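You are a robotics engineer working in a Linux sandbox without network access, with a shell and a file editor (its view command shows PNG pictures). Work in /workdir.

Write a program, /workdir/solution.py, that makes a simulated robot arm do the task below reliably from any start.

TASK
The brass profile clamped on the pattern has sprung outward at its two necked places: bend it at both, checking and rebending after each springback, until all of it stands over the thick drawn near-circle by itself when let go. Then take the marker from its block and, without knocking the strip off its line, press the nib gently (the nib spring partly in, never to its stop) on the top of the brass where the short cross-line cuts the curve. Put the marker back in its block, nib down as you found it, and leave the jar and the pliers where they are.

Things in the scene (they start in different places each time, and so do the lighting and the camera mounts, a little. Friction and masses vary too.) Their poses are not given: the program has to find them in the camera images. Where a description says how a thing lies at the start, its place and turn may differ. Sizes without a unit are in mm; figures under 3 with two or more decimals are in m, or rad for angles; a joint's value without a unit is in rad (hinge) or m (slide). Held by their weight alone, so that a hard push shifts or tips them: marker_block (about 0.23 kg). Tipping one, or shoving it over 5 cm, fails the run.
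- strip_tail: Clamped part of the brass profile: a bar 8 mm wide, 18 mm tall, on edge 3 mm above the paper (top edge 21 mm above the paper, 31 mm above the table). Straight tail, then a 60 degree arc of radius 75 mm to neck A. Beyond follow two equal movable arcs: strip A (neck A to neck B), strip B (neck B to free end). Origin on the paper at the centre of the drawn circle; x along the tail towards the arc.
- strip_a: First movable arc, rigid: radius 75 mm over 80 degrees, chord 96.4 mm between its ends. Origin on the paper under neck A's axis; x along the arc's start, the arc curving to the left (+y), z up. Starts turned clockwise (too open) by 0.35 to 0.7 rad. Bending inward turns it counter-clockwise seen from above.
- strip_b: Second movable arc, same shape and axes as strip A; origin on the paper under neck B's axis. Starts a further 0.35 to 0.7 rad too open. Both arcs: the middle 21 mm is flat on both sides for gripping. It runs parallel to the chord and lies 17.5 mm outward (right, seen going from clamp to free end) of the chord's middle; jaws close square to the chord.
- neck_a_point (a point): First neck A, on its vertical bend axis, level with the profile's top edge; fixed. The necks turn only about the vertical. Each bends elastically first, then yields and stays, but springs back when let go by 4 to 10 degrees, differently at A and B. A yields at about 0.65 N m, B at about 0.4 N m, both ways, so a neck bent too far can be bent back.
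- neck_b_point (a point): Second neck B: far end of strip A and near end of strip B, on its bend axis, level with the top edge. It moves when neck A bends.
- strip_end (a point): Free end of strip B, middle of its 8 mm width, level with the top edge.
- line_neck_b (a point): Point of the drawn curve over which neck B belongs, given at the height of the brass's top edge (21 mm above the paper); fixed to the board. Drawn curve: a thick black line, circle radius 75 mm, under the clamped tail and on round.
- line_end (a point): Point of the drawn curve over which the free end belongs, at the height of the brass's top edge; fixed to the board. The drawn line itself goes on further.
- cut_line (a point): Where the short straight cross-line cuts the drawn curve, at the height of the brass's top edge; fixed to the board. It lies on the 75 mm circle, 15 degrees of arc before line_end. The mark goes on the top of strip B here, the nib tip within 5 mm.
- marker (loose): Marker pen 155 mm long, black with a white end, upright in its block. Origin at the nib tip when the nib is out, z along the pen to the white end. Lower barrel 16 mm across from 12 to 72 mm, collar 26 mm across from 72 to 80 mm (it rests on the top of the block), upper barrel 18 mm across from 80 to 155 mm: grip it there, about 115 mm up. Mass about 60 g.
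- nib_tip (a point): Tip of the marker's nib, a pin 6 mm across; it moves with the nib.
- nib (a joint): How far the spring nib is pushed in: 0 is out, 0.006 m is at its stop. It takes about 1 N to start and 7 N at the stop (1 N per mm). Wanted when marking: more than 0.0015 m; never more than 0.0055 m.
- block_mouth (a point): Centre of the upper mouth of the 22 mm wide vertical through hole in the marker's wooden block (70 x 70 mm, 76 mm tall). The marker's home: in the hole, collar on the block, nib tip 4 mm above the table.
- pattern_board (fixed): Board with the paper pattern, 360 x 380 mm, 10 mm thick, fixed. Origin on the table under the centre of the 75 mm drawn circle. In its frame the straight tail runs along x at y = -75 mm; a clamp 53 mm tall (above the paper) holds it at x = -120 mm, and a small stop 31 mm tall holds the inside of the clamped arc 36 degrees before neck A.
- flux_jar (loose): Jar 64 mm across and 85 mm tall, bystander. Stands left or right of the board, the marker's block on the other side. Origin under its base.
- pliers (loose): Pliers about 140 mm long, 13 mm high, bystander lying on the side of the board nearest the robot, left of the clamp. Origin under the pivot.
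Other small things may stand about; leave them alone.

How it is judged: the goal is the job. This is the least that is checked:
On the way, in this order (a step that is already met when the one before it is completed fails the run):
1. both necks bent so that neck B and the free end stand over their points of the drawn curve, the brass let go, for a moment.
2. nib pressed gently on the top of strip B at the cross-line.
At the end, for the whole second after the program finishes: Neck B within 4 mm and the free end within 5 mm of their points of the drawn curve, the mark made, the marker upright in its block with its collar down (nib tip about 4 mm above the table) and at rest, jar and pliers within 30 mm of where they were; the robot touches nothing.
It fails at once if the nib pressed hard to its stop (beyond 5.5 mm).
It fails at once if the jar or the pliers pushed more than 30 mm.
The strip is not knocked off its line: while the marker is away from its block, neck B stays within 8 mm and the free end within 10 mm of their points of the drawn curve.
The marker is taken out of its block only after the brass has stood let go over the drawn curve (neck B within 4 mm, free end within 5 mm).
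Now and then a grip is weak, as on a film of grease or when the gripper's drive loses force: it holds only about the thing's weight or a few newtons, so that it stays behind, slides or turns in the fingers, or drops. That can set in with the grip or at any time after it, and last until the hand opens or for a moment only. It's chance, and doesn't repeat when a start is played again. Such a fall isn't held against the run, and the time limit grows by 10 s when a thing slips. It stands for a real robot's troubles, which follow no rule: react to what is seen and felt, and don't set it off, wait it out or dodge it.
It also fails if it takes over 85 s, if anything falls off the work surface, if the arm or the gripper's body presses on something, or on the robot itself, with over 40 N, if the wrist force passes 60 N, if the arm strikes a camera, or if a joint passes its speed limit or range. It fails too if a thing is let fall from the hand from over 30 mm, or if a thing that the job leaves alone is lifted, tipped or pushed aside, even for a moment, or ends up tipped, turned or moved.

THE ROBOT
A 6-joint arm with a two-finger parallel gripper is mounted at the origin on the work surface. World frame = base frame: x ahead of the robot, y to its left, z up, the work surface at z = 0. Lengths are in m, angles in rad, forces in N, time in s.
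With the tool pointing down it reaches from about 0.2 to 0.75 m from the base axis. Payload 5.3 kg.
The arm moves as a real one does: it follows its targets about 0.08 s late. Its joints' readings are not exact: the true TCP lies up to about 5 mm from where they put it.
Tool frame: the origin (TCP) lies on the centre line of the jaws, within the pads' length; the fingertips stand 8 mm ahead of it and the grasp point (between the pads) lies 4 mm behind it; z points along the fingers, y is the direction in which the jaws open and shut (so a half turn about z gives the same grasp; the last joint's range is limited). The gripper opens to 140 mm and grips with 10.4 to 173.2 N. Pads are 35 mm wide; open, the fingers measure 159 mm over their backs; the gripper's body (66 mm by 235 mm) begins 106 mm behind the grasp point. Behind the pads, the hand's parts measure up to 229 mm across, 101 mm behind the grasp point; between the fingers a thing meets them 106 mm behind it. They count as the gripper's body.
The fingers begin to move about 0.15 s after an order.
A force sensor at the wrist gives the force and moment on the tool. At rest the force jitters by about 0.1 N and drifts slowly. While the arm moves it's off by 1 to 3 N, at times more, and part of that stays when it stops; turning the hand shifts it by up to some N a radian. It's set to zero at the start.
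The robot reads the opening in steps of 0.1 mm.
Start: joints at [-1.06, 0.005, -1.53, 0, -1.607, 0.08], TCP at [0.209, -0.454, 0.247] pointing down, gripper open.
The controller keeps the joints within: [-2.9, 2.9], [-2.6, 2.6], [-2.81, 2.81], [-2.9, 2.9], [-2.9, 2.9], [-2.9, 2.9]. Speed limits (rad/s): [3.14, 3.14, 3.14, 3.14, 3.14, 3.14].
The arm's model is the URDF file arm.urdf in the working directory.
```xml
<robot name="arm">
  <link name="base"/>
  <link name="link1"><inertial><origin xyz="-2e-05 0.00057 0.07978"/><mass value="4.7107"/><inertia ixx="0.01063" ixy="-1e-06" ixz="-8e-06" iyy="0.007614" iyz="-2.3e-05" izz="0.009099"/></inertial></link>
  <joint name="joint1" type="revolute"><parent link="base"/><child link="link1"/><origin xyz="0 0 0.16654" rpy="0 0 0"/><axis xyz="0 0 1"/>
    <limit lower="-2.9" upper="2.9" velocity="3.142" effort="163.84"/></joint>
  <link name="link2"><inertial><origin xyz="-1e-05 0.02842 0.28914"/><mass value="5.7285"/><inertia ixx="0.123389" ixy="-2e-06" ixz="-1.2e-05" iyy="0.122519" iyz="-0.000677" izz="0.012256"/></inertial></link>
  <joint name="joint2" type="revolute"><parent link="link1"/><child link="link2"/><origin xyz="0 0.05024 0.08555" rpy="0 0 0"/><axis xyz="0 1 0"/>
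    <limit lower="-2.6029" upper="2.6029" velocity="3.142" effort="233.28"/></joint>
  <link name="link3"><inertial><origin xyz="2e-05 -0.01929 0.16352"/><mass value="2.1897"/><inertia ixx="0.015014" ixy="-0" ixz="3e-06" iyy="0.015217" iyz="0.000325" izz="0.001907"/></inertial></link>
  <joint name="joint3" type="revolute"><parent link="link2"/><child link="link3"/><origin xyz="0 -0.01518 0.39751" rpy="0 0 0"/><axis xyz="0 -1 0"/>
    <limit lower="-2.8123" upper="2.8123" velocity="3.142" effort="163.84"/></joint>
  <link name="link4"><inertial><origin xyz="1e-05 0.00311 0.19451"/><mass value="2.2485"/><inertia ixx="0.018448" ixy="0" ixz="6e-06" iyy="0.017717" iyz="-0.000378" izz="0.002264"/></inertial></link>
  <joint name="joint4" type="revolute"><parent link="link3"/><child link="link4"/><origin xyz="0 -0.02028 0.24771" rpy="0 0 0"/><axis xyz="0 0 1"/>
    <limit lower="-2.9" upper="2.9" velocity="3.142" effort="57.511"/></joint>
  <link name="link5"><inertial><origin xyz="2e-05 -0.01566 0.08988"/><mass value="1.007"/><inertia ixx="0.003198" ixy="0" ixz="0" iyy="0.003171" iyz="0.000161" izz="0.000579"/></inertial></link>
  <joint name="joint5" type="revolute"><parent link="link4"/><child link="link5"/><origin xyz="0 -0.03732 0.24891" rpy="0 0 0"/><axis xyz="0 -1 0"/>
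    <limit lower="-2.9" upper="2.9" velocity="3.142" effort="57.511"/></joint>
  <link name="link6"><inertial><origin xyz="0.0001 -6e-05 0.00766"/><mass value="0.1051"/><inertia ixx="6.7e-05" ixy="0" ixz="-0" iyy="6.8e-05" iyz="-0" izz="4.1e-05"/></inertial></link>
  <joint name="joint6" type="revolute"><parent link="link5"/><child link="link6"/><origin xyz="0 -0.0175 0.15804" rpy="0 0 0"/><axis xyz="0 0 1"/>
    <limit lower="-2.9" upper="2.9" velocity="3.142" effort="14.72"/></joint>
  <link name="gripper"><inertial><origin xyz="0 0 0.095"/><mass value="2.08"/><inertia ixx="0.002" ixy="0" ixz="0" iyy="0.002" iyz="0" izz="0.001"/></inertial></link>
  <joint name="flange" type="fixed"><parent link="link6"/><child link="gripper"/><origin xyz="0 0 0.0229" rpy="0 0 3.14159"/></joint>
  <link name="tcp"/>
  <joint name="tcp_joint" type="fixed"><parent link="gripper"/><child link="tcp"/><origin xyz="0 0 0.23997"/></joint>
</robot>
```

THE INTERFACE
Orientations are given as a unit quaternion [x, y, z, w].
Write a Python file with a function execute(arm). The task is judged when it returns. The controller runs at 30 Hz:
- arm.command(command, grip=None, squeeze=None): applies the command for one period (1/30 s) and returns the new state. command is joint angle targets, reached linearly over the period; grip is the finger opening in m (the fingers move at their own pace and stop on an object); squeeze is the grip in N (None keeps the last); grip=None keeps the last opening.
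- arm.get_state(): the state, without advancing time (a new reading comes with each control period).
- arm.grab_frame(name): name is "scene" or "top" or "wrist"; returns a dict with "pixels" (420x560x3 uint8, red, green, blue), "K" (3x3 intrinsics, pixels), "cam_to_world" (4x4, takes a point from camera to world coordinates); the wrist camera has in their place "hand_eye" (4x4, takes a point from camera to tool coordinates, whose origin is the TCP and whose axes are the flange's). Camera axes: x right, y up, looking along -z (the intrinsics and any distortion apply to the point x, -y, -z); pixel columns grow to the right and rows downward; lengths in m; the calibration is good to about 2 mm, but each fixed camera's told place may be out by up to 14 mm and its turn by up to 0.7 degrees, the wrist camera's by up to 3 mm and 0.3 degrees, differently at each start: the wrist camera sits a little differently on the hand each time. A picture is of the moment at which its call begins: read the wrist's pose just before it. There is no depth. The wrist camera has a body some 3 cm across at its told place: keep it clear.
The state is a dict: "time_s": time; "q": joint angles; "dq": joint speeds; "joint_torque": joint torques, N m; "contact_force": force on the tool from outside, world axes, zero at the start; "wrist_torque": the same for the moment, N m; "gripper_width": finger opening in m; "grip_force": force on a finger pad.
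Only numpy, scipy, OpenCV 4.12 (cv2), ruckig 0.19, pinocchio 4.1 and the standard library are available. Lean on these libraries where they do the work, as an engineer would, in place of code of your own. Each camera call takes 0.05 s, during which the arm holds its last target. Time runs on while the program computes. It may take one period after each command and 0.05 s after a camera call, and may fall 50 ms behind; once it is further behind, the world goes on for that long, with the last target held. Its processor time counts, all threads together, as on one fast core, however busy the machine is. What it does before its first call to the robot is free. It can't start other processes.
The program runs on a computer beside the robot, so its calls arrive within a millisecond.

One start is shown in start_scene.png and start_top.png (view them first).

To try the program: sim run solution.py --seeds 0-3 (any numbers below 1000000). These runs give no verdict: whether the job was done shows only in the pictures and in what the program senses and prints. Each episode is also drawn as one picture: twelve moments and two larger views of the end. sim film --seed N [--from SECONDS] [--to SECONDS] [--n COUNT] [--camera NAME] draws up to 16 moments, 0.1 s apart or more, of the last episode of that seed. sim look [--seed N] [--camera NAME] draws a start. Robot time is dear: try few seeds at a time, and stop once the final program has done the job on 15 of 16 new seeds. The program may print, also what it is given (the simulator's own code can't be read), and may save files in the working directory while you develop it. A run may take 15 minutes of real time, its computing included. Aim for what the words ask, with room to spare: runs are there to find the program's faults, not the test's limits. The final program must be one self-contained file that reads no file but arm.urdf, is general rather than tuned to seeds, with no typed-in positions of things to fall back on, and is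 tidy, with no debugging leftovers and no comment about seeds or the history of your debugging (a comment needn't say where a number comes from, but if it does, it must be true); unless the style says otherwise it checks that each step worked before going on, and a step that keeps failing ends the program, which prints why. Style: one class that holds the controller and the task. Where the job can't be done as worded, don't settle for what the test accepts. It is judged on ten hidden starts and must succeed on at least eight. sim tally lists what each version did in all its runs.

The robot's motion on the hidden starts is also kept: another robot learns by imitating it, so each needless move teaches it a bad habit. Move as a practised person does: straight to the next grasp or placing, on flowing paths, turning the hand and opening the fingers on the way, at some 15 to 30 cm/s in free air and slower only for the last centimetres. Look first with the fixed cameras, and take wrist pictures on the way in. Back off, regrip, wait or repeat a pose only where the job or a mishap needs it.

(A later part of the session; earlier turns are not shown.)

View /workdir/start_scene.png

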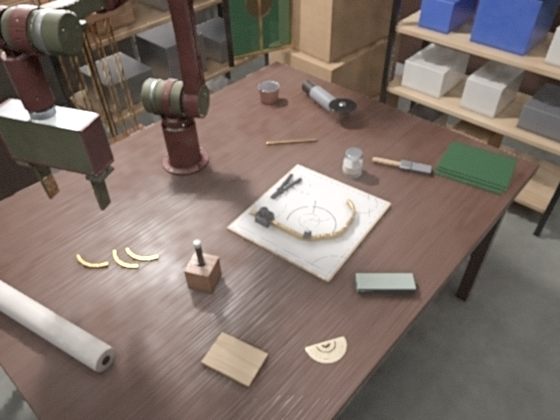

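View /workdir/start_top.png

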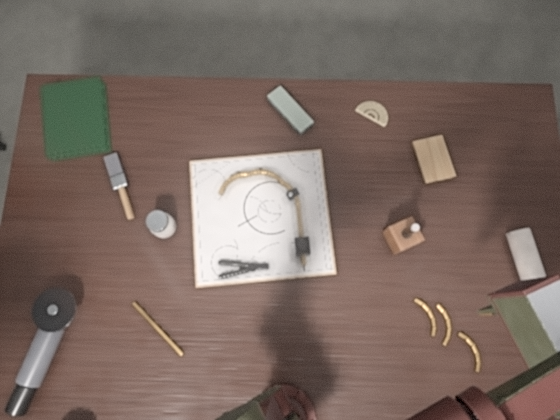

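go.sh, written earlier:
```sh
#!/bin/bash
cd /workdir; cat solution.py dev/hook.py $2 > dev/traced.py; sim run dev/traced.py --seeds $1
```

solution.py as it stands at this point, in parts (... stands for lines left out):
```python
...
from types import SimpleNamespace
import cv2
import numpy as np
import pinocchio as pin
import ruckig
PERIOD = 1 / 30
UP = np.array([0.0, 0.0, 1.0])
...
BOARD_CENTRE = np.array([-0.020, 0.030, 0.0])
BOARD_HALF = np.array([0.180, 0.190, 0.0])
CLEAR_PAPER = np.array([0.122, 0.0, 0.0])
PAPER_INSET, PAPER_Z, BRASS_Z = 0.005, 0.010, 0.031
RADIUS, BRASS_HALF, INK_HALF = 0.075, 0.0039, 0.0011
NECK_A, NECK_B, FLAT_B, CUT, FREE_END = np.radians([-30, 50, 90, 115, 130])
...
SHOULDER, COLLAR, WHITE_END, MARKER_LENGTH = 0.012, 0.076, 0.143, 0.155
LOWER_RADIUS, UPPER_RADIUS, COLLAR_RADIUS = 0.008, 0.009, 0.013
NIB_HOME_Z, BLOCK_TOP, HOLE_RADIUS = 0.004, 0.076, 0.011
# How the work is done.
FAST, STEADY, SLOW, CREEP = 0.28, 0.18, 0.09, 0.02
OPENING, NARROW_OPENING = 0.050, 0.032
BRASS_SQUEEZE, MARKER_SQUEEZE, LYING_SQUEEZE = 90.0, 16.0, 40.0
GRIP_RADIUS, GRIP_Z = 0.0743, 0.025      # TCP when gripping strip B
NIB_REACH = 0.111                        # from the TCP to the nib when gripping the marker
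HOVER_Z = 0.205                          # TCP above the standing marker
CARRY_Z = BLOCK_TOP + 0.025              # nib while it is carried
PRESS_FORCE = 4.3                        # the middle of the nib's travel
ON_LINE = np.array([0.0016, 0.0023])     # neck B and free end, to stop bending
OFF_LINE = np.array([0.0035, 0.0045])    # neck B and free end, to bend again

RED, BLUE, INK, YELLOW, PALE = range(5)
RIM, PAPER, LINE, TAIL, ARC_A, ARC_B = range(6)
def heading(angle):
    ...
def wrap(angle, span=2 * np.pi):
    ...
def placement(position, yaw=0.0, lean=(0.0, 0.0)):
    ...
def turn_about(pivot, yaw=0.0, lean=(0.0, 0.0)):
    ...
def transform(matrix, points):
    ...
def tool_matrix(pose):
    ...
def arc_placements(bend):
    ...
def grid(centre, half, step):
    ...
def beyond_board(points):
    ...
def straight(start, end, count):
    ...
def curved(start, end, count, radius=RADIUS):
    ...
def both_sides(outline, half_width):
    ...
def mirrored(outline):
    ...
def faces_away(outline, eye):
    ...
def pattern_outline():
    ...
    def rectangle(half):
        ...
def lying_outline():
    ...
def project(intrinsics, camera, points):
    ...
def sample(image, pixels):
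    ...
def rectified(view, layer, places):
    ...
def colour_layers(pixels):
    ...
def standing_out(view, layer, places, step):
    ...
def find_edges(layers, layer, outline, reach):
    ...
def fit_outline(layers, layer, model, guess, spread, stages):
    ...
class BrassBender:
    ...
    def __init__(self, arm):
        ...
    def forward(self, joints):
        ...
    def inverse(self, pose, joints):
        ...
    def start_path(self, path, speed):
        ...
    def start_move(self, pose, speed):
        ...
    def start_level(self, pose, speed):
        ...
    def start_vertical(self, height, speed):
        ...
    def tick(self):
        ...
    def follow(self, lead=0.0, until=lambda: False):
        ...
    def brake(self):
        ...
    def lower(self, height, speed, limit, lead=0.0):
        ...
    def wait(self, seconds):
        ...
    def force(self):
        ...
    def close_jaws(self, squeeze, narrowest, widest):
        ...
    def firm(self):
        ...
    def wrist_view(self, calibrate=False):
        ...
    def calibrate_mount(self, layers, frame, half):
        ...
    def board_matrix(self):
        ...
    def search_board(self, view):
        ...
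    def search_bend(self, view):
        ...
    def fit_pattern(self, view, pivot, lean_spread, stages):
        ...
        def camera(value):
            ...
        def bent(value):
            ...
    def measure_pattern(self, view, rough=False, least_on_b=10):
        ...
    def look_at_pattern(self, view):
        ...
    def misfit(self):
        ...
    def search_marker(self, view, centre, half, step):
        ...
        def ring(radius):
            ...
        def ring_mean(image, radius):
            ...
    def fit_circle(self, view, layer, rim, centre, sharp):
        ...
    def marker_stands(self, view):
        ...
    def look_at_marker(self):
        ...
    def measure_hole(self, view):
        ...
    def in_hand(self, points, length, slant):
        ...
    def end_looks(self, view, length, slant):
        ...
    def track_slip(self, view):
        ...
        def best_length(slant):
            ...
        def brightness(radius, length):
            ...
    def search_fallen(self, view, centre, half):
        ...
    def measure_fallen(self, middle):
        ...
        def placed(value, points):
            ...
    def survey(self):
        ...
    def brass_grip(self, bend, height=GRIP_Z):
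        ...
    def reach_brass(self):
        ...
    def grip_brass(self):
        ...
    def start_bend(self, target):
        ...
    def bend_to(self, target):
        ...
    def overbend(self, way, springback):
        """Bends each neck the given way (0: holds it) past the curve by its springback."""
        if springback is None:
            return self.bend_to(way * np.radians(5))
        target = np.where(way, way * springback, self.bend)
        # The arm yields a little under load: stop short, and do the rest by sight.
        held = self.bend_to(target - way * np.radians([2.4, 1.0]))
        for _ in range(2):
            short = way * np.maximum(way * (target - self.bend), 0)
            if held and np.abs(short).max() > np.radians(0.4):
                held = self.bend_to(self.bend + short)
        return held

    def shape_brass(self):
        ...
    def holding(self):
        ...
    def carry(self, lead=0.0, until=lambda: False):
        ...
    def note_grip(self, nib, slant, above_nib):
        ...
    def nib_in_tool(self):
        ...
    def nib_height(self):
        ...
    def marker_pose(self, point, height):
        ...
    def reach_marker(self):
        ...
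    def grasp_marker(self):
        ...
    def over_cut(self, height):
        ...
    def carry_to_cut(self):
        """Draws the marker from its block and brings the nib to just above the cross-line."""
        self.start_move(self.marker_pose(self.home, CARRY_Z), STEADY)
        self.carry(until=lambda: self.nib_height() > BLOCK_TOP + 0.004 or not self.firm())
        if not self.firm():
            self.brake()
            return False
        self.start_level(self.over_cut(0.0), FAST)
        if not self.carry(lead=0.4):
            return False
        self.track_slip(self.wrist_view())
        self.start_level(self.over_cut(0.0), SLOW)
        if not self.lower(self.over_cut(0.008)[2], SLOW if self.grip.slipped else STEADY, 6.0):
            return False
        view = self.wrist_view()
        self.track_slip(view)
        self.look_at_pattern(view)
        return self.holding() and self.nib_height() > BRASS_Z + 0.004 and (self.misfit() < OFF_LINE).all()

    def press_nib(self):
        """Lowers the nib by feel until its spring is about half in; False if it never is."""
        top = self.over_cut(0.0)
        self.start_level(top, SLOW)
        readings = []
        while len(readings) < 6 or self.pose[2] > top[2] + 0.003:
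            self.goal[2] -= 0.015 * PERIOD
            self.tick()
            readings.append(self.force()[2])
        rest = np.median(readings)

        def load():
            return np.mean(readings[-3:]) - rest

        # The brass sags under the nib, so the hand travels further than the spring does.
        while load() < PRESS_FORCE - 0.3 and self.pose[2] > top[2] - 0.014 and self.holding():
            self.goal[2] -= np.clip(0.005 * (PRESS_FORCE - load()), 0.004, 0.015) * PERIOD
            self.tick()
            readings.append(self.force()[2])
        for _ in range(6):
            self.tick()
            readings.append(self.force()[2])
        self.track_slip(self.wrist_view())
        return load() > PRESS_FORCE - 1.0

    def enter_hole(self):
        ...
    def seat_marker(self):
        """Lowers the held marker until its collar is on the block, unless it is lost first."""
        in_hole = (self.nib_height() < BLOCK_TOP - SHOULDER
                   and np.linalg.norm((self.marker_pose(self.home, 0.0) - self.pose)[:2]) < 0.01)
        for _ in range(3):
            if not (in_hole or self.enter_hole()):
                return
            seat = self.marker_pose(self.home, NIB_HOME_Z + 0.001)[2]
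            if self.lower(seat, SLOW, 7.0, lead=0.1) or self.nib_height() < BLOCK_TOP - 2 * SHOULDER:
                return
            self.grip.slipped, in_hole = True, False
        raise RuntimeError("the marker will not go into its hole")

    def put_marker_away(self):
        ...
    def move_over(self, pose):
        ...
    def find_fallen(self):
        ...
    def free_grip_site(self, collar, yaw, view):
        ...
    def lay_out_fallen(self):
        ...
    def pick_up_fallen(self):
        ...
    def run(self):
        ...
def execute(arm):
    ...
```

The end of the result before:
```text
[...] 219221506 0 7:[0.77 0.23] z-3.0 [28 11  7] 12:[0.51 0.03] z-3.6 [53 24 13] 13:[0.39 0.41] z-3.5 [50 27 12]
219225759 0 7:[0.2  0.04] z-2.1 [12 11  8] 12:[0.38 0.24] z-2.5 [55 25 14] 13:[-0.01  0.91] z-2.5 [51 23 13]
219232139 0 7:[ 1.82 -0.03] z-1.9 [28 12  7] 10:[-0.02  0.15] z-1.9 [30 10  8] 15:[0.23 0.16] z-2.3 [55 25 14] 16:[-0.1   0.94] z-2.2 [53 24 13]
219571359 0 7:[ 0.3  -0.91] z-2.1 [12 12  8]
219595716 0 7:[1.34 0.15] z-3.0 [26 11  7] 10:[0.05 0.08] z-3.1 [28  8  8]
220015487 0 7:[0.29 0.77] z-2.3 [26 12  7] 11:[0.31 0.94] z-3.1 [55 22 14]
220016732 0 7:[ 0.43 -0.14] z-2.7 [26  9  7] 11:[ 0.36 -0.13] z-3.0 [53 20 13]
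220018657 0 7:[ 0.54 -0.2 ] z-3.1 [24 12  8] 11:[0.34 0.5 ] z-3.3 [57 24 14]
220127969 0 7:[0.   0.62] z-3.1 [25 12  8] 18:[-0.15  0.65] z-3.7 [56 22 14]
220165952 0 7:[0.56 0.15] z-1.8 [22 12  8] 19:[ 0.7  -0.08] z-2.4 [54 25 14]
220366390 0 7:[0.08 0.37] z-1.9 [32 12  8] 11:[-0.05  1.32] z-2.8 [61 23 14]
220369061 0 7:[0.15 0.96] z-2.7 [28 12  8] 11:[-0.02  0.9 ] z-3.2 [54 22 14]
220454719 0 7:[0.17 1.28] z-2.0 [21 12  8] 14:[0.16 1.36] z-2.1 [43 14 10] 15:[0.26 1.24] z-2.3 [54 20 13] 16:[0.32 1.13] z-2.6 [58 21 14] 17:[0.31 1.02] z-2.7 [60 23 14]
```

```bash
cd /workdir; python3 - <<'E'
s=open('solution.py').read()
def rep(a,b,n=1):
    global s
    assert s.count(a)==n,(a,s.count(a)); s=s.replace(a,b)
rep("CARRY_Z = BLOCK_TOP + 0.025 ","CARRY_Z = BLOCK_TOP + 0.035 ")
rep("np.radians([2.4, 1.0])","np.radians(2.3)")
rep('''        self.start_move(self.marker_pose(self.home, CARRY_Z), STEADY)
        self.carry(until=lambda: self.nib_height() > BLOCK_TOP + 0.004 or not self.firm())
        if not self.firm():
            self.brake()
            return False
        self.start_level(self.over_cut(0.0), FAST)
''','''        self.start_move(self.marker_pose(self.home, CARRY_Z), STEADY)
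        self.follow(until=lambda: self.nib_height() > BLOCK_TOP + 0.012 or not self.firm())
        if not (self.holding() and self.firm()):
            self.brake()
            return False
        self.track_slip(self.wrist_view())
        self.start_move(self.marker_pose(self.home, CARRY_Z), STEADY)
        if not self.carry(until=lambda: self.nib_height() > BLOCK_TOP + 0.008):
            return False
        self.start_level(self.over_cut(0.0), FAST)
''')
rep('''        self.start_level(self.over_cut(0.0), SLOW)
        if not self.lower(self.over_cut(0.008)[2], SLOW if self.grip.slipped else STEADY, 6.0):
            return False
''','''        self.start_move(self.over_cut(0.008), SLOW if self.grip.slipped else STEADY)
        if not self.carry():
            return False
''')
rep("top[2] - 0.014","top[2] - 0.012")
rep('''            if self.lower(seat, SLOW, 7.0, lead=0.1) or self.nib_height() < BLOCK_TOP - 2 * SHOULDER:
                return
''','''            if self.lower(seat, SLOW, 7.0, lead=0.1):
                return
            self.track_slip(self.wrist_view())
            if self.nib_height() < NIB_HOME_Z + 0.02:
                return
''')
open('solution.py','w').write(s)
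E
cat > dev/x_mish.py <<'E'
# development-only mishaps, chosen by the MODE line appended below
_tick=getattr(BrassBender.tick,'raw',BrassBender.tick)
def _t2(self):
    done=self.__dict__.setdefault('_done',set())
    def once(n):
        if n in MODE and n not in done: done.add(n);print('EMULATE',n,round(self.state['time_s'],2));return True
    if self.grip is None and self.home is None and self.opening==0 and self.state['grip_force']>50:
        self._b=getattr(self,'_b',0)+1
        if self._b>35 and once('brass'): self.squeeze=10.4
    if self.holding() and self.grip.look is not None:
        d=np.linalg.norm(self.pose[:2]-self.home[:2]);h=self.nib_height()
        if d<.01 and h>.0045 and once('behind'): self.opening=.022;self._n=14
        elif d<.01 and h>.03 and ('behind' not in MODE or not getattr(self,'_n',0)) and once('felt'): self._f=8
        elif d>.03 and once('drop_near'): self.opening=.03;self._n=7
        elif d>.17 and once('drop_mid'): self.opening=.03;self._n=7
        elif d>.15 and h<.024 and once('drop_cut'): self._late=14
        elif d>.15 and h<.024: self._pressed=1
        elif getattr(self,'_pressed',0) and d<.2 and once('drop_back'): self.opening=.03;self._n=7
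    if getattr(self,'_late',0):
        self._late-=1
        if not self._late: self.opening=.021;self._n=22
    if getattr(self,'_n',0):
        self._n-=1
        if not self._n and self.grip is not None: self.opening=0.
    _tick(self)
    if getattr(self,'_f',0): self._f-=1;self.state=dict(self.state,grip_force=3.)
_t2.raw=_tick;BrassBender.tick=_t2
E
cat > dev/mish.sh <<'E'
#!/bin/bash
cd /workdir; (cat dev/x_mish.py; echo "MODE='$2'.split(',')") > /tmp/m.py; dev/go.sh $1 /tmp/m.py | grep -v calibrate | sed 's/np.float64//g;s/array//g'
E
chmod +x dev/mish.sh; dev/mish.sh 12 brass,behind,felt; dev/mish.sh 13 drop_cut
```

```text
seed 12: ran (36.03 s, 0.53 s of it while the program computed)
  peaks (forces smoothed over 0.04 s; joint_speed as a share of its limit): {'wrist_N': 16.55, 'joint_speed': 0.2}
  printed:
    3.04 [1] measure_pattern True [549.52  -7.77  -3.49] [-27.18 -25.23] [ 45.32 110.8 ] [ 0 57 69 14 27 17]
    4.10 [2] measure_pattern True [549.01  -8.43  -2.66] [-27.26 -24.62] [ 45.44 109.95] [  0  18 100  11  24  32]
    5.25 [2] close_jaws True 0.008701 86.6
    EMULATE brass 6.38
    8.05 [3] bend_to True [5. 5.] -> [4.72 4.14]
    9.13 [4] measure_pattern True [548.57  -9.11  -2.48] [-1.12 -3.79] [1.89 8.85] [ 0 23 13  8 23 23]
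    9.58 [4] close_jaws True 0.008813999999999999 83.4
    10.75 [5] bend_to True [3.55 5.63] -> [3.96 5.7 ]
    11.60 [6] bend_to True [5.85 7.93] -> [5.24 8.37]
    12.15 [7] bend_to True [5.85 8.37] -> [5.96 8.28]
    13.23 [8] measure_pattern True [548.61  -9.23  -2.45] [0.4  0.83] [0.67 2.27] [ 0 25 11  7 22 25]
    15.42 [9] marker_stands True [404.05 403.09   1.55] at [404.2  400.86 202.55]
    16.77 [9] close_jaws True 0.017515 16.0
    EMULATE behind 16.95
    17.15 [10] carry_to_cut False
    17.58 [10] lower False 2.6
    17.58 [11] track_slip (([ -0.12,   0.  , -11.89]), (130.0), (0.0), True)
    18.87 [12] marker_stands True [404.07 403.82   1.55] at [404.05 403.09 202.55]
    18.98 [13] marker_stands True [404.09 403.83   1.55] at [404.05 403.28 202.55]
    20.33 [13] close_jaws True 0.017627999999999998 16.0
    EMULATE felt 20.82
    20.95 [14] carry_to_cut False
    21.88 [14] lower True 0.2
    23.15 [15] marker_stands True [404.2  403.89   1.55] at [404.09 403.83 202.55]
    23.15 [16] marker_stands True [404.19 403.84   1.55] at [404.09 403.83 202.55]
    24.55 [16] close_jaws True 0.017627999999999998 16.0
    25.37 [18] track_slip (([ -0.35,   0.  , -11.49]), 123.0, (0.0), False)
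    26.88 [19] track_slip (([ -0.35,   0.  , -11.49]), 123.0, (0.0), False)
    27.90 [20] track_slip (([ -0.35,   0.  , -11.49]), 123.0, (0.0), False)
    27.90 [20] measure_pattern True [549.05  -9.61  -3.02] [0.39 0.87] [0.65 2.31] [ 0 52 23 14 24 28]
    27.90 [20] carry_to_cut True
    29.58 [21] track_slip (([ -0.35,   0.  , -11.49]), 123.0, (0.0), False)
    29.58 [21] press_nib True F 4.20 depth -8.2
    31.57 [22] track_slip (([ -0.35,   0.  , -11.49]), 123.0, (0.0), False)
    31.57 [22] measure_hole [403.02 403.29   1.55]
    31.78 [22] enter_hole True
    33.42 [22] lower True 0.1
    34.68 [23] marker_stands True [402.78 403.58   0.98] at [403.02 403.29 201.98]
    34.68 [23] run None
    weak: [6.42]
    data/run_221018182.pkl
seed 12 drawn, picture: /workdir/pics/film_40_12.png
1 run
seed 13: ran (51.71 s, 1.06 s of it while the program computed)
  peaks (forces smoothed over 0.04 s; joint_speed as a share of its limit): {'wrist_N': 20.29, 'joint_speed': 0.7}
  printed:
    3.19 [1] measure_pattern True [559.66  50.65  -3.6 ] [-21.81 -39.17] [ 36.48 120.12] [ 0 57 75 17 32 17]
    4.23 [2] measure_pattern True [559.21  50.57  -2.54] [-21.62 -39.3 ] [ 36.17 119.84] [  0  17 100  12  23  32]
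    5.38 [2] close_jaws True 0.008701 85.8
    8.42 [3] bend_to True [5. 5.] -> [4.84 4.82]
    9.50 [4] measure_pattern True [558.77  50.46  -2.4 ] [-1.32 -2.51] [2.22 7.2 ] [ 0 24 12  8 23 25]
    9.95 [4] close_jaws True 0.008813999999999999 84.9
    11.08 [5] bend_to True [3.86 5.03] -> [4.03 4.5 ]
    12.00 [6] bend_to True [6.16 7.33] -> [5.84 7.66]
    13.05 [7] measure_pattern True [558.87  50.66  -2.27] [0.07 0.61] [0.12 1.18] [ 0 31 12  8 23 26]
    15.83 [8] marker_stands True [ 530.89 -422.08    1.73] at [ 524.51 -421.63  202.73]
    17.18 [8] close_jaws True 0.017627999999999998 16.0
    18.00 [10] track_slip (([  0.32,  -0.  , -11.88]), 123.0, (0.0), False)
    20.12 [11] track_slip (([  0.32,  -0.  , -11.88]), (125.5), (-0.5), True)
    21.50 [12] track_slip (([  0.32,  -0.  , -11.88]), (125.5), (-0.5), True)
    21.50 [12] measure_pattern True [559.66  50.58  -2.67] [0.23 0.64] [0.38 1.57] [ 0 55 22 14 24 27]
    21.50 [12] carry_to_cut True
    EMULATE drop_cut 22.82
    23.12 [13] track_slip (([  0.32,  -0.  , -11.88]), (125.5), (-0.5), True)
    23.12 [13] press_nib True F 4.30 depth -7.5
    24.40 [13] enter_hole False
    25.73 [14] search_fallen (([559.17,  30.17,  15.33]), (80.0))
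    27.28 [15] search_fallen (([549.17,  29.17,  15.33]), (80.0))
    27.28 [15] measure_fallen (([548.76,  33.36,  18.62]), (77.0134977083535))
    27.28 [15] free_grip_site -0.028
    29.61 [15] lower False 28.9
    31.07 [15] close_jaws False 0.000452 3.9
    31.07 [15] lay_out_fallen None
    31.07 [15] pick_up_fallen None
    33.34 [16] search_fallen (([515.46,  39.07,  15.33]), (75.0))
    34.83 [17] search_fallen (([514.46,  38.07,  15.33]), (80.0))
    34.83 [17] measure_fallen (([514.95,  41.06,  20.6 ]), (76.3084679333979))
    34.83 [17] free_grip_site -0.038
    37.57 [17] lower True 0.0
    37.87 [17] close_jaws True 0.016836999999999998 40.0
    42.13 [17] lower True 0.0
    42.63 [17] lay_out_fallen [ 0.68  0.05 -0.  ]
    44.20 [18] search_fallen (([680.63,  47.07,  15.33]), (90.0))
    44.20 [18] measure_fallen (([680.75,  46.91,  16.52]), (89.85721982594559))
    47.11 [18] lower True 0.0
    47.61 [18] close_jaws True 0.017176 40.0
    Stopped: the next pose is beyond the arm's limits
    weak: [18.18]
    data/run_221108884.pkl
seed 13 drawn, picture: /workdir/pics/film_41_13.png
1 run
```

```bash
cd /workdir && sed -n 1,520p solution.py
```

```bash
cd /workdir && sed -n 520,1100p solution.py
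```

```bash
cd /workdir && ls dev; cat dev/go.sh dev/mish.sh dev/hook.py; cat dev/t9.py; sim tally
```

```text
"""Bend the brass profile back over its drawn curve, mark it, and put the marker away.

The top camera finds things roughly; the wrist camera measures them by fitting their
outlines to the edges in its pictures. One grip on strip B steers both necks at once.

A tool pose is (x, y, z, yaw, tilt): yaw is the heading of the hand's camera side, and a
positive tilt swings the fingers from straight down towards that heading.
A bend is the pair of angles at necks A and B, zero on the drawn curve, positive inward.
An outline is a 2 x N array of points and of points just ahead of them along an edge,
running so that the brighter side is on the left.
"""
from types import SimpleNamespace

import cv2
import numpy as np
import pinocchio as pin
import ruckig

PERIOD = 1 / 30
UP = np.array([0.0, 0.0, 1.0])

# The pattern, in the board's frame: origin on the table under the centre of the circle.
BOARD_CENTRE = np.array([-0.020, 0.030, 0.0])
BOARD_HALF = np.array([0.180, 0.190, 0.0])
CLEAR_PAPER = np.array([0.122, 0.0, 0.0])
PAPER_INSET, PAPER_Z, BRASS_Z = 0.005, 0.010, 0.031
RADIUS, BRASS_HALF, INK_HALF = 0.075, 0.0039, 0.0011
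NECK_A, NECK_B, FLAT_B, CUT, FREE_END = np.radians([-30, 50, 90, 115, 130])

# The marker, with lengths measured from the tip of its nib, and its block.
SHOULDER, COLLAR, WHITE_END, MARKER_LENGTH = 0.012, 0.076, 0.143, 0.155
LOWER_RADIUS, UPPER_RADIUS, COLLAR_RADIUS = 0.008, 0.009, 0.013
NIB_HOME_Z, BLOCK_TOP, HOLE_RADIUS = 0.004, 0.076, 0.011

# How the work is done.
FAST, STEADY, SLOW, CREEP = 0.28, 0.18, 0.09, 0.02
OPENING, NARROW_OPENING = 0.050, 0.032
BRASS_SQUEEZE, MARKER_SQUEEZE, LYING_SQUEEZE = 90.0, 16.0, 40.0
GRIP_RADIUS, GRIP_Z = 0.0743, 0.025      # TCP when gripping strip B
NIB_REACH = 0.111                        # from the TCP to the nib when gripping the marker
HOVER_Z = 0.205                          # TCP above the standing marker
CARRY_Z = BLOCK_TOP + 0.035              # nib while it is carried
PRESS_FORCE = 4.3                        # the middle of the nib's travel
ON_LINE = np.array([0.0016, 0.0023])     # neck B and free end, to stop bending
OFF_LINE = np.array([0.0035, 0.0045])    # neck B and free end, to bend again

RED, BLUE, INK, YELLOW, PALE = range(5)
RIM, PAPER, LINE, TAIL, ARC_A, ARC_B = range(6)


# ---------------------------------------------------------------------------- geometry

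def heading(angle):
    angle = np.asarray(angle, float)
    return np.stack([np.cos(angle), np.sin(angle), np.zeros_like(angle)], -1)


def wrap(angle, span=2 * np.pi):
    return (angle + span / 2) % span - span / 2


def placement(position, yaw=0.0, lean=(0.0, 0.0)):
    matrix = np.eye(4)
    matrix[:3, :3] = pin.exp3(np.array([*lean, 0.0])) @ pin.exp3(yaw * UP)
    matrix[:3, 3] = position
    return matrix


def turn_about(pivot, yaw=0.0, lean=(0.0, 0.0)):
    return placement(pivot, yaw, lean) @ placement(-pivot)


def transform(matrix, points):
    return points @ matrix[:3, :3].T + matrix[:3, 3]


def tool_matrix(pose):
    return placement(pose[:3], pose[3]) @ placement(0, lean=(0, -pose[4])) * [1, -1, -1, 1]


def arc_placements(bend):
    """Where a bend puts strips A and B, relative to their places on the drawn curve."""
    first = turn_about(RADIUS * heading(NECK_A), bend[0])
    return first, first @ turn_about(RADIUS * heading(NECK_B), bend[1])


def grid(centre, half, step):
    x, y = np.meshgrid(*(np.arange(-h, h + step / 2, step) for h in half))
    return np.stack([x + centre[0], y + centre[1], np.zeros_like(x)], -1)


def beyond_board(points):
    """How far points in the board's frame lie outside its rim."""
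    return (np.abs(points - BOARD_CENTRE) - BOARD_HALF)[..., :2].max(-1)


def straight(start, end, count):
    points = np.linspace(start, end, count)
    return np.stack([points, points + 0.01 * np.subtract(end, start)])


def curved(start, end, count, radius=RADIUS):
    angles = np.linspace(start, end, count)
    return radius * heading([angles, angles + 0.01 * (end - start)])


def both_sides(outline, half_width):
    """The two edges of a bright band along an outline; of a dark one if half_width < 0."""
    right = np.cross(outline[1] - outline[0], UP)
    right *= half_width / np.linalg.norm(right, axis=1, keepdims=True)
    return np.hstack([outline + right, (outline - right)[::-1]])


def mirrored(outline):
    return np.hstack([outline, outline[::-1] * [1, -1, 1]])


def faces_away(outline, eye):
    """Which points of a top edge stand clear against the ground, their wall being hidden."""
    right = np.cross(outline[1] - outline[0], UP)
    sight = eye - outline[0]
    return (right * sight).sum(1) < 0.02 * sight[:, 2] * np.linalg.norm(right, axis=1)


def pattern_outline():
    """The outline of the board, its lines and the brass on its curve, and each point's part."""
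    def rectangle(half):
        corners = BOARD_CENTRE + half * [[-1, -1, 0], [1, -1, 0], [1, 1, 0], [-1, 1, 0]]
        return np.hstack([straight(corners[i - 1], corners[i], 24)[:, 1:-1] for i in range(4)]) + PAPER_Z * UP

    lines = [curved(-0.2, 3.45, 40), straight(0.05 * heading(CUT), 0.10 * heading(CUT), 10)]
    tail = [straight([-0.085, -RADIUS, 0], [0, -RADIUS, 0], 10), curved(NECK_A - 0.35, NECK_A - 0.1, 4)]
    parts = [rectangle(BOARD_HALF),
             rectangle(BOARD_HALF - PAPER_INSET)[::-1],
             both_sides(np.hstack(lines), -INK_HALF) + PAPER_Z * UP,
             both_sides(np.hstack(tail), BRASS_HALF) + BRASS_Z * UP,
             both_sides(curved(NECK_A + 0.12, NECK_B - 0.12, 20), BRASS_HALF) + BRASS_Z * UP,
             both_sides(curved(NECK_B + 0.12, FREE_END - 0.04, 28), BRASS_HALF) + BRASS_Z * UP]
    return np.hstack(parts), np.repeat(range(len(parts)), [part.shape[1] for part in parts])


def lying_outline():
    """The outline of the marker's black part from above: origin at the collar, x to the nib."""
    front, back = COLLAR - SHOULDER, COLLAR - WHITE_END
    return mirrored(np.hstack([
        straight([back + 0.003, UPPER_RADIUS, 0], [-0.008, UPPER_RADIUS, 0], 12),
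        straight([0.008, LOWER_RADIUS, 0], [front - 0.003, LOWER_RADIUS, 0], 12),
        straight([back, 0.001, 0.008], [back, 0.006, 0.007], 4),
        straight([front, 0.0065, 0.005], [front, 0.0045, 0.006], 3)]))


# ---------------------------------------------------------------------------- pictures

def project(intrinsics, camera, points):
    local = (points - camera[:3, 3]) @ camera[:3, :3]
    return intrinsics[:2, 2] + local[..., :2] * [-intrinsics[0, 0], intrinsics[1, 1]] / local[..., 2:]


def sample(image, pixels):
    return cv2.remap(image, pixels.astype(np.float32), None, cv2.INTER_LINEAR, borderValue=np.nan)


def rectified(view, layer, places):
    return sample(view.layers[layer], project(view.K, view.camera, places))


def colour_layers(pixels):
    """Red, blue, red with the brass blanked out, yellowness, and paleness against wood."""
    red, green, blue = cv2.split(cv2.GaussianBlur(pixels.astype(np.float32), (0, 0), 0.7))
    warm = (red + green) / 2
    few_blue, few_warm = blue[::8, ::8], warm[::8, ::8]
    white = few_blue >= np.percentile(few_blue, 90)
    yellow = warm - blue * np.float32(np.median(few_warm[white] / few_blue[white]))
    ink = red.copy()
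    ink[cv2.dilate((yellow > 18).astype(np.uint8), None) > 0] = np.nan
    return np.stack([red, blue, ink, yellow, 2 * blue - 1.1 * red])


def standing_out(view, layer, places, step):
    """Log brightness of a grid of places against the ground around them; 0 where unseen."""
    image = rectified(view, layer, places)
    seen = np.isfinite(image)
    filled = np.where(seen, image, 255 * (np.indices(image.shape).sum(0) % 2)).astype(np.uint8)
    ground = cv2.medianBlur(filled, 2 * round(0.04 / step) + 1)
    return np.where(seen, np.log((filled + 10.0) / (ground + 10.0)), 0).astype(np.float32)


def find_edges(layers, layer, outline, reach):
    """Seeks an edge within reach pixels across each point of a projected outline."""
    along = outline[1] - outline[0]
    along /= np.linalg.norm(along, axis=1, keepdims=True)
    normal = along[:, ::-1] * [-1, 1]
    steps = np.arange(-reach - 1.5, reach + 1.6, 0.5)
    pixels = outline[0][:, None] + normal[:, None] * steps[:, None]
    profile = np.empty(pixels.shape[:2])
    layer = np.broadcast_to(layer, len(profile))
    for index in np.unique(layer):
        rows = layer == index
        profile[rows] = sum(sample(layers[index], pixels[rows] + side * along[rows, None])
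                            for side in (-0.7, 0.7)) / 2
    fall = profile[:, :-2] - profile[:, 2:]
    before, here, after, steps = fall[:, :-2], fall[:, 1:-1], fall[:, 2:], steps[2:-2]
    peaks = (here > 3) & (here >= before) & (here > after)
    best = np.where(peaks, here * np.exp(-0.5 * (steps / reach) ** 2), 0).argmax(1)
    pick = np.arange(len(best)), best
    found = peaks[pick] & np.isfinite(here[:, np.abs(steps) <= 0.5]).all(1)
    curvature = np.minimum((before - 2 * here + after)[pick], -1e-6)
    offset = steps[best] + 0.25 * (before - after)[pick] / curvature
    return outline[0] + normal * offset[:, None], normal, found


def fit_outline(layers, layer, model, guess, spread, stages):
    """Fits the parameters of a projected outline to a picture's edges, robustly.

    spread is how far each parameter may be off its guess; a stage is a reach in pixels and
    the points to use. Returns the parameters and which points ended up on an edge.
    """
    spread = np.asarray(spread)
    shift, identity = np.zeros(len(spread)), np.eye(len(spread))
    for reach, wanted in stages:
        outline = model(guess + spread * shift)
        edges, normal, found = find_edges(layers, layer, outline, reach)
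        used = found & wanted
        gap = ((outline[0] - edges) * normal).sum(1)[used]
        moved = np.stack([model(guess + spread * (shift + 1e-3 * unit))[0] for unit in identity])
        slope = ((moved - outline[0]) * normal).sum(2).T[used] / 1e-3
        noise, step = max(0.5, reach / 8), np.zeros_like(shift)
        for scale in np.geomspace(reach, noise, 8):
            weight = (noise * (1 + ((gap + slope @ step) / scale) ** 2)) ** -2
            step = -np.linalg.solve(slope.T @ (slope * weight[:, None]) + identity,
                                    slope.T @ (weight * gap) + shift)
        shift += step
    used[used] = np.abs(gap + slope @ step) < 1.0
    return guess + spread * shift, used


class BrassBender:
    """The arm's controller and the task."""

    def __init__(self, arm):
        cv2.setNumThreads(1)
        self.model = pin.buildModelFromUrdf("arm.urdf")
        self.data = self.model.createData()
        self.tcp = self.model.getFrameId("tcp")
        self.outline, self.part = pattern_outline()

        self.arm = arm
        self.state = arm.get_state()
        self.joints = np.array(self.state["q"])
        tool = self.forward(self.joints)
        self.pose = np.array([*tool[:3, 3], np.arctan2(tool[1, 0], tool[0, 0]), 0.0])
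        self.goal = self.pose.copy()      # where the strokes under way will end
        self.last_step = np.zeros(5)
        self.strokes = []
        self.opening = self.squeeze = None

        self.mount_shift = np.zeros(3)    # true less told place of the wrist camera
        self.board = None                 # x, y, z and yaw
        self.lean = np.zeros(2)           # of the wrist pictures against the board
        self.bend = np.zeros(2)
        self.overview = None              # the first top picture, its camera in the board's frame
        self.home = None                  # the nib when the marker stands in its block
        self.home_on_board = None
        self.grip = None                  # how the marker sits in the fingers

    # ------------------------------------------------------------------------ motion

    def forward(self, joints):
        pin.framesForwardKinematics(self.model, self.data, np.asarray(joints))
        return self.data.oMf[self.tcp].homogeneous

    def inverse(self, pose, joints):
        target = tool_matrix(pose)
        for _ in range(3):
            tool = self.forward(joints)
            error = np.r_[target[:3, 3] - tool[:3, 3], pin.log3(target[:3, :3] @ tool[:3, :3].T)]
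            jacobian = pin.computeFrameJacobian(self.model, self.data, joints, self.tcp,
                                                pin.LOCAL_WORLD_ALIGNED)
            joints = joints + np.linalg.solve(jacobian, error)
        return joints

    def start_path(self, path, speed):
        """Starts a stroke shaped as path(0..1). Strokes add up, so overlapping ones blend."""
        steps = np.diff([path(s) for s in np.linspace(0, 1, 9)], axis=0)
        length = np.linalg.norm(steps * [1, 1, 1, 0.15, 0.3], axis=1).sum()
        if length < 1e-5:
            return
        request, profile = ruckig.InputParameter(1), ruckig.Trajectory(1)
        request.target_position = [1.0]
        request.max_velocity = [speed / length]
        request.max_acceleration = [3 * max(speed, SLOW) / length]
        request.max_jerk = [15 * max(speed, SLOW) / length]
        ruckig.Ruckig(1).calculate(request, profile)
        self.strokes.append(SimpleNamespace(path=path, profile=profile, time=0.0, end=path(1.0)))
        self.goal = self.goal + path(1.0) - path(0.0)

    def start_move(self, pose, speed):
        change = pose - self.goal
        self.start_path(lambda s: s * change, speed)

    def start_level(self, pose, speed):
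        self.start_move(np.r_[pose[:2], self.goal[2], pose[3:]], speed)

    def start_vertical(self, height, speed):
        self.start_move(np.r_[self.goal[:2], height, self.goal[3:]], speed)

    def tick(self):
        pose = self.goal.copy()
        for stroke in self.strokes:
            stroke.time = min(stroke.time + PERIOD, stroke.profile.duration)
            pose += stroke.path(stroke.profile.at_time(stroke.time)[0][0]) - stroke.end
        self.strokes = [stroke for stroke in self.strokes if stroke.time < stroke.profile.duration]
        joints = self.inverse(pose, self.joints)
        if (np.abs(joints - self.joints).max() > 2.8 * PERIOD
                or (np.abs(joints) > self.model.upperPositionLimit).any()):
            raise RuntimeError("the next pose is beyond the arm's limits")
        self.last_step, self.pose, self.joints = pose - self.pose, pose, joints
        self.state = self.arm.command(joints, grip=self.opening, squeeze=self.squeeze)

    def follow(self, lead=0.0, until=lambda: False):
        """Runs the strokes up to lead seconds before their end; True if until() came first."""
        while not until():
            if all(stroke.profile.duration - stroke.time <= lead for stroke in self.strokes):
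                return False
            self.tick()
        return True

    def brake(self):
        step = self.last_step
        self.goal, self.strokes = self.pose.copy(), []
        count = int(np.linalg.norm(step[:3]) / (1.5 * PERIOD ** 2))
        for share in np.linspace(1, 0, count + 1, endpoint=False)[1:]:
            self.goal = self.goal + share * step
            self.tick()

    def lower(self, height, speed, limit, lead=0.0):
        """Goes down to a height; stops and returns False if it meets more than limit newtons."""
        rest = self.force()[2]
        self.start_vertical(height, speed)
        blocked = self.follow(lead, until=lambda: self.force()[2] - rest > limit)
        if blocked:
            self.brake()
        return not blocked

    def wait(self, seconds):
        for _ in range(round(seconds / PERIOD)):
            self.tick()

    def force(self):
        return np.asarray(self.state["contact_force"])

    def close_jaws(self, squeeze, narrowest, widest):
        """Closes the jaws; True if they grip firmly on a thing of the expected width."""
        self.opening, self.squeeze = 0.0, squeeze
        for _ in range(30):
            width = self.state["gripper_width"]
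            self.tick()
            if self.firm() and abs(width - self.state["gripper_width"]) < 2e-4:
                return narrowest < width < widest
        return False

    def firm(self):
        return self.state["grip_force"] > 0.6 * self.squeeze

    # ------------------------------------------------------------------------ cameras

    def wrist_view(self, calibrate=False):
        """A wrist picture with the hand blanked out, and the poses it was taken from."""
        state = self.arm.get_state()
        frame = self.arm.grab_frame("wrist")
        whole, half = colour_layers(frame["pixels"]), state["gripper_width"] / 2
        if calibrate:
            self.calibrate_mount(whole, frame, half)
        mount = placement(self.mount_shift) @ frame["hand_eye"]
        hand = np.zeros(whole.shape[1:], np.uint8)
        finger = [(-0.001, 0.010), (0.011, 0.010), (-0.001, -0.090), (0.019, -0.090)]
        carriage = [(0.0, -0.085), (0.085, -0.085), (0.0, -0.110), (0.085, -0.110)]
        for side in (-1, 1):
            for section in (finger, carriage):
                solid = np.array([(x, side * (half + y), z) for x in (-0.019, 0.018) for y, z in section])
                corners = project(frame["K"], mount, solid).round().astype(np.int32)
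                cv2.fillConvexPoly(hand, cv2.convexHull(corners), 1)
        body_row = project(frame["K"], mount, np.array([0.035, 0.0, -0.110]))[1]
        hand[int(body_row):] = 1
        tool = self.forward(state["q"])
        return SimpleNamespace(layers=np.where(hand, np.float32(np.nan), whole), whole=whole,
                               K=frame["K"], camera=tool @ mount, tool=tool, mount=mount)

    def calibrate_mount(self, layers, frame, half):
        """Finds where the wrist camera really sits, from the fingers' backs and tips."""
        back = straight([0.0168, half + 0.0090, 0.002], [0.0168, half + 0.0124, -0.046], 14)
        tip = straight([0.0168, half + 0.0040, 0.0075], [0.0168, half + 0.0070, 0.0075], 4)
        outline = mirrored(np.hstack([back, tip]))
        shift, matched = fit_outline(
            layers, RED, lambda shift: project(frame["K"], placement(shift) @ frame["hand_eye"], outline),
            np.zeros(3), [0.002] * 3, [(8, True), (3, True), (2, True)])
        if matched.mean() > 0.6:
            self.mount_shift = shift

    # ------------------------------------------------------------------------ seeing the pattern

    def board_matrix(self):
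        return placement(self.board[:3], self.board[3])

    def search_board(self, view):
        """Finds the board roughly, as a bright rectangle of its size anywhere within reach."""
        step, size = 0.008, 37
        places = grid([0.5, 0.0], [0.5, 0.56], step)
        bright = np.nan_to_num(rectified(view, BLUE, places + PAPER_Z * UP))
        window = grid([0, 0], [size * step] * 2, step)
        candidates = []
        for yaw in np.radians(np.arange(-42, 43, 3)):
            outside = beyond_board(transform(placement(BOARD_CENTRE, -yaw), window))
            inner, outer = (-0.03 < outside) & (outside <= 0), (0 < outside) & (outside < 0.03)
            template = (inner / inner.sum() - outer / outer.sum()).astype(np.float32)
            _, contrast, _, (column, row) = cv2.minMaxLoc(cv2.matchTemplate(bright, template, cv2.TM_CCORR))
            candidates.append((contrast, yaw, places[row + size, column + size]))
        contrast, yaw, centre = max(candidates, key=lambda candidate: candidate[0])
        if contrast < 30:
            raise RuntimeError("the pattern board is not in the top picture")
        self.board = np.r_[transform(placement(centre, yaw), -BOARD_CENTRE), yaw]

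    def search_bend(self, view):
        """Finds the bend roughly, as the one that lays both arcs over the most yellow."""
        angles = np.arange(-0.9, 0.4, 0.025)
        first, second = (angle.reshape(-1, 1) for angle in np.meshgrid(angles, angles))
        neck_a, neck_b = RADIUS * np.exp(1j * np.array([NECK_A, NECK_B]))
        along = np.exp(1j * np.linspace(0.1, 1.35, 8))
        arc_b = neck_b + neck_b * (along - 1) * np.exp(1j * second)
        both = np.hstack([np.broadcast_to(neck_a * along, arc_b.shape), arc_b])
        both = neck_a + (both - neck_a) * np.exp(1j * first)
        points = np.stack([both.real, both.imag, np.full(both.shape, BRASS_Z - 0.003)], -1)
        yellow = rectified(view, YELLOW, transform(self.board_matrix(), points))
        best = np.nan_to_num(yellow, nan=15).clip(0, 60).mean(1).argmax()
        self.bend = np.r_[first[best], second[best]]

    def fit_pattern(self, view, pivot, lean_spread, stages):
        """Refines the board and the bend; returns how many points of each part matched.

        The picture may lean a little about pivot, which keeps the result true near there.
        """
        def camera(value):
            board = placement(value[:3], value[3])
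            return np.linalg.inv(board) @ turn_about(pivot, lean=value[4:6]) @ view.camera

        def bent(value):
            outline = self.outline.copy()
            for part, matrix in zip((ARC_A, ARC_B), arc_placements(value[6:])):
                outline[:, self.part == part] = transform(matrix, outline[:, self.part == part])
            return outline

        guess = np.r_[self.board, self.lean, self.bend]
        sharp = (self.part < TAIL) | faces_away(bent(guess), camera(guess)[:3, 3])
        value, matched = fit_outline(
            view.layers, np.array([RED, YELLOW, INK, YELLOW, YELLOW, YELLOW])[self.part],
            lambda value: project(view.K, camera(value), bent(value)),
            guess, [0.01, 0.01, 0.005, 0.02, lean_spread, lean_spread, 0.1, 0.1],
            [(reach, sharp & np.isin(self.part, parts)) for reach, parts in stages])
        self.board, self.lean, self.bend = np.split(value, [4, 6])
        return np.bincount(self.part[matched], minlength=6)

    def measure_pattern(self, view, rough=False, least_on_b=10):
        """Measures the board and the bend in a wrist picture; False if it shows them poorly."""
        before, pivot = (self.board, self.lean, self.bend), view.tool[:3, 3]
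        if rough:
            self.fit_pattern(view, pivot, 0.007, [(32, [RIM]), (8, [RIM, TAIL])])
        self.search_bend(view)
        # The rim is rounded and seems to shift with the light, so it only leads the fit in.
        bold, fine = [RIM, TAIL, ARC_A, ARC_B], [PAPER, LINE, TAIL, ARC_A, ARC_B]
        counts = self.fit_pattern(view, pivot, 0.004, [(6, bold), (3, fine), (2, fine)])
        if counts[:ARC_A].sum() >= 20 and counts[ARC_A] >= 10 and counts[ARC_B] >= least_on_b:
            return True
        self.board, self.lean, self.bend = before
        return False

    def look_at_pattern(self, view):
        """Measures the pattern, if need be in a new picture taken at rest."""
        if not self.measure_pattern(view):
            self.follow()
            self.wait(0.2)
            if not self.measure_pattern(self.wrist_view(), rough=True):
                raise RuntimeError("the wrist camera cannot make out the brass and the drawn curve")

    def misfit(self):
        """How far neck B and the free end are from their points of the drawn curve."""
        points = RADIUS * heading([NECK_B, FREE_END])
        return np.linalg.norm(transform(arc_placements(self.bend)[1], points) - points, axis=1)

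    # ------------------------------------------------------------------------ seeing the marker

    def search_marker(self, view, centre, half, step):
        """Seeks a small white end over a dark barrel in a block; returns the nib, or None."""
        def ring(radius):
            size = round(radius / step)
            return cv2.circle(np.zeros((2 * size + 1,) * 2, np.uint8), (size, size), size, 1)

        def ring_mean(image, radius):
            return cv2.filter2D(np.nan_to_num(image), -1, ring(radius) / ring(radius).sum())

        places = grid(centre, half, step) + self.board[2] * UP
        end = np.nan_to_num(rectified(view, PALE, places + (NIB_HOME_Z + MARKER_LENGTH - 0.002) * UP))
        block, collar, barrel = (rectified(view, RED, places + (BLOCK_TOP + height) * UP)
                                 for height in (0.0, 0.004, 0.02))
        core = cv2.blur(end, (round(0.01 / step),) * 2)
        darkness = 2 * ring_mean(block, 0.024) - np.nan_to_num(collar + barrel, nan=510)
        score = core - cv2.dilate(end, ring(0.018)) + np.minimum(core - ring_mean(end, 0.018), darkness)
        best = np.unravel_index(score.argmax(), score.shape)
        return places[best] + NIB_HOME_Z * UP if score[best] > 30 else None

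    def fit_circle(self, view, layer, rim, centre, sharp):
        """Fits a level outline's centre to a picture; None if the picture does not show it."""
        value, matched = fit_outline(
            view.layers, layer,
            lambda value: project(view.K, view.camera, rim * value[2] + [*value[:2], centre[2]]),
            np.r_[centre[:2], 1.0], [0.005, 0.005, 0.03], [(8, sharp), (3, sharp), (2, sharp)])
        return value[:2] if matched.mean() > 0.3 else None

    def marker_stands(self, view):
        """Whether the marker stands in its block in this wrist picture; refines its home."""
        nib = self.search_marker(view, self.home, [0.045, 0.045], 0.0015)
```

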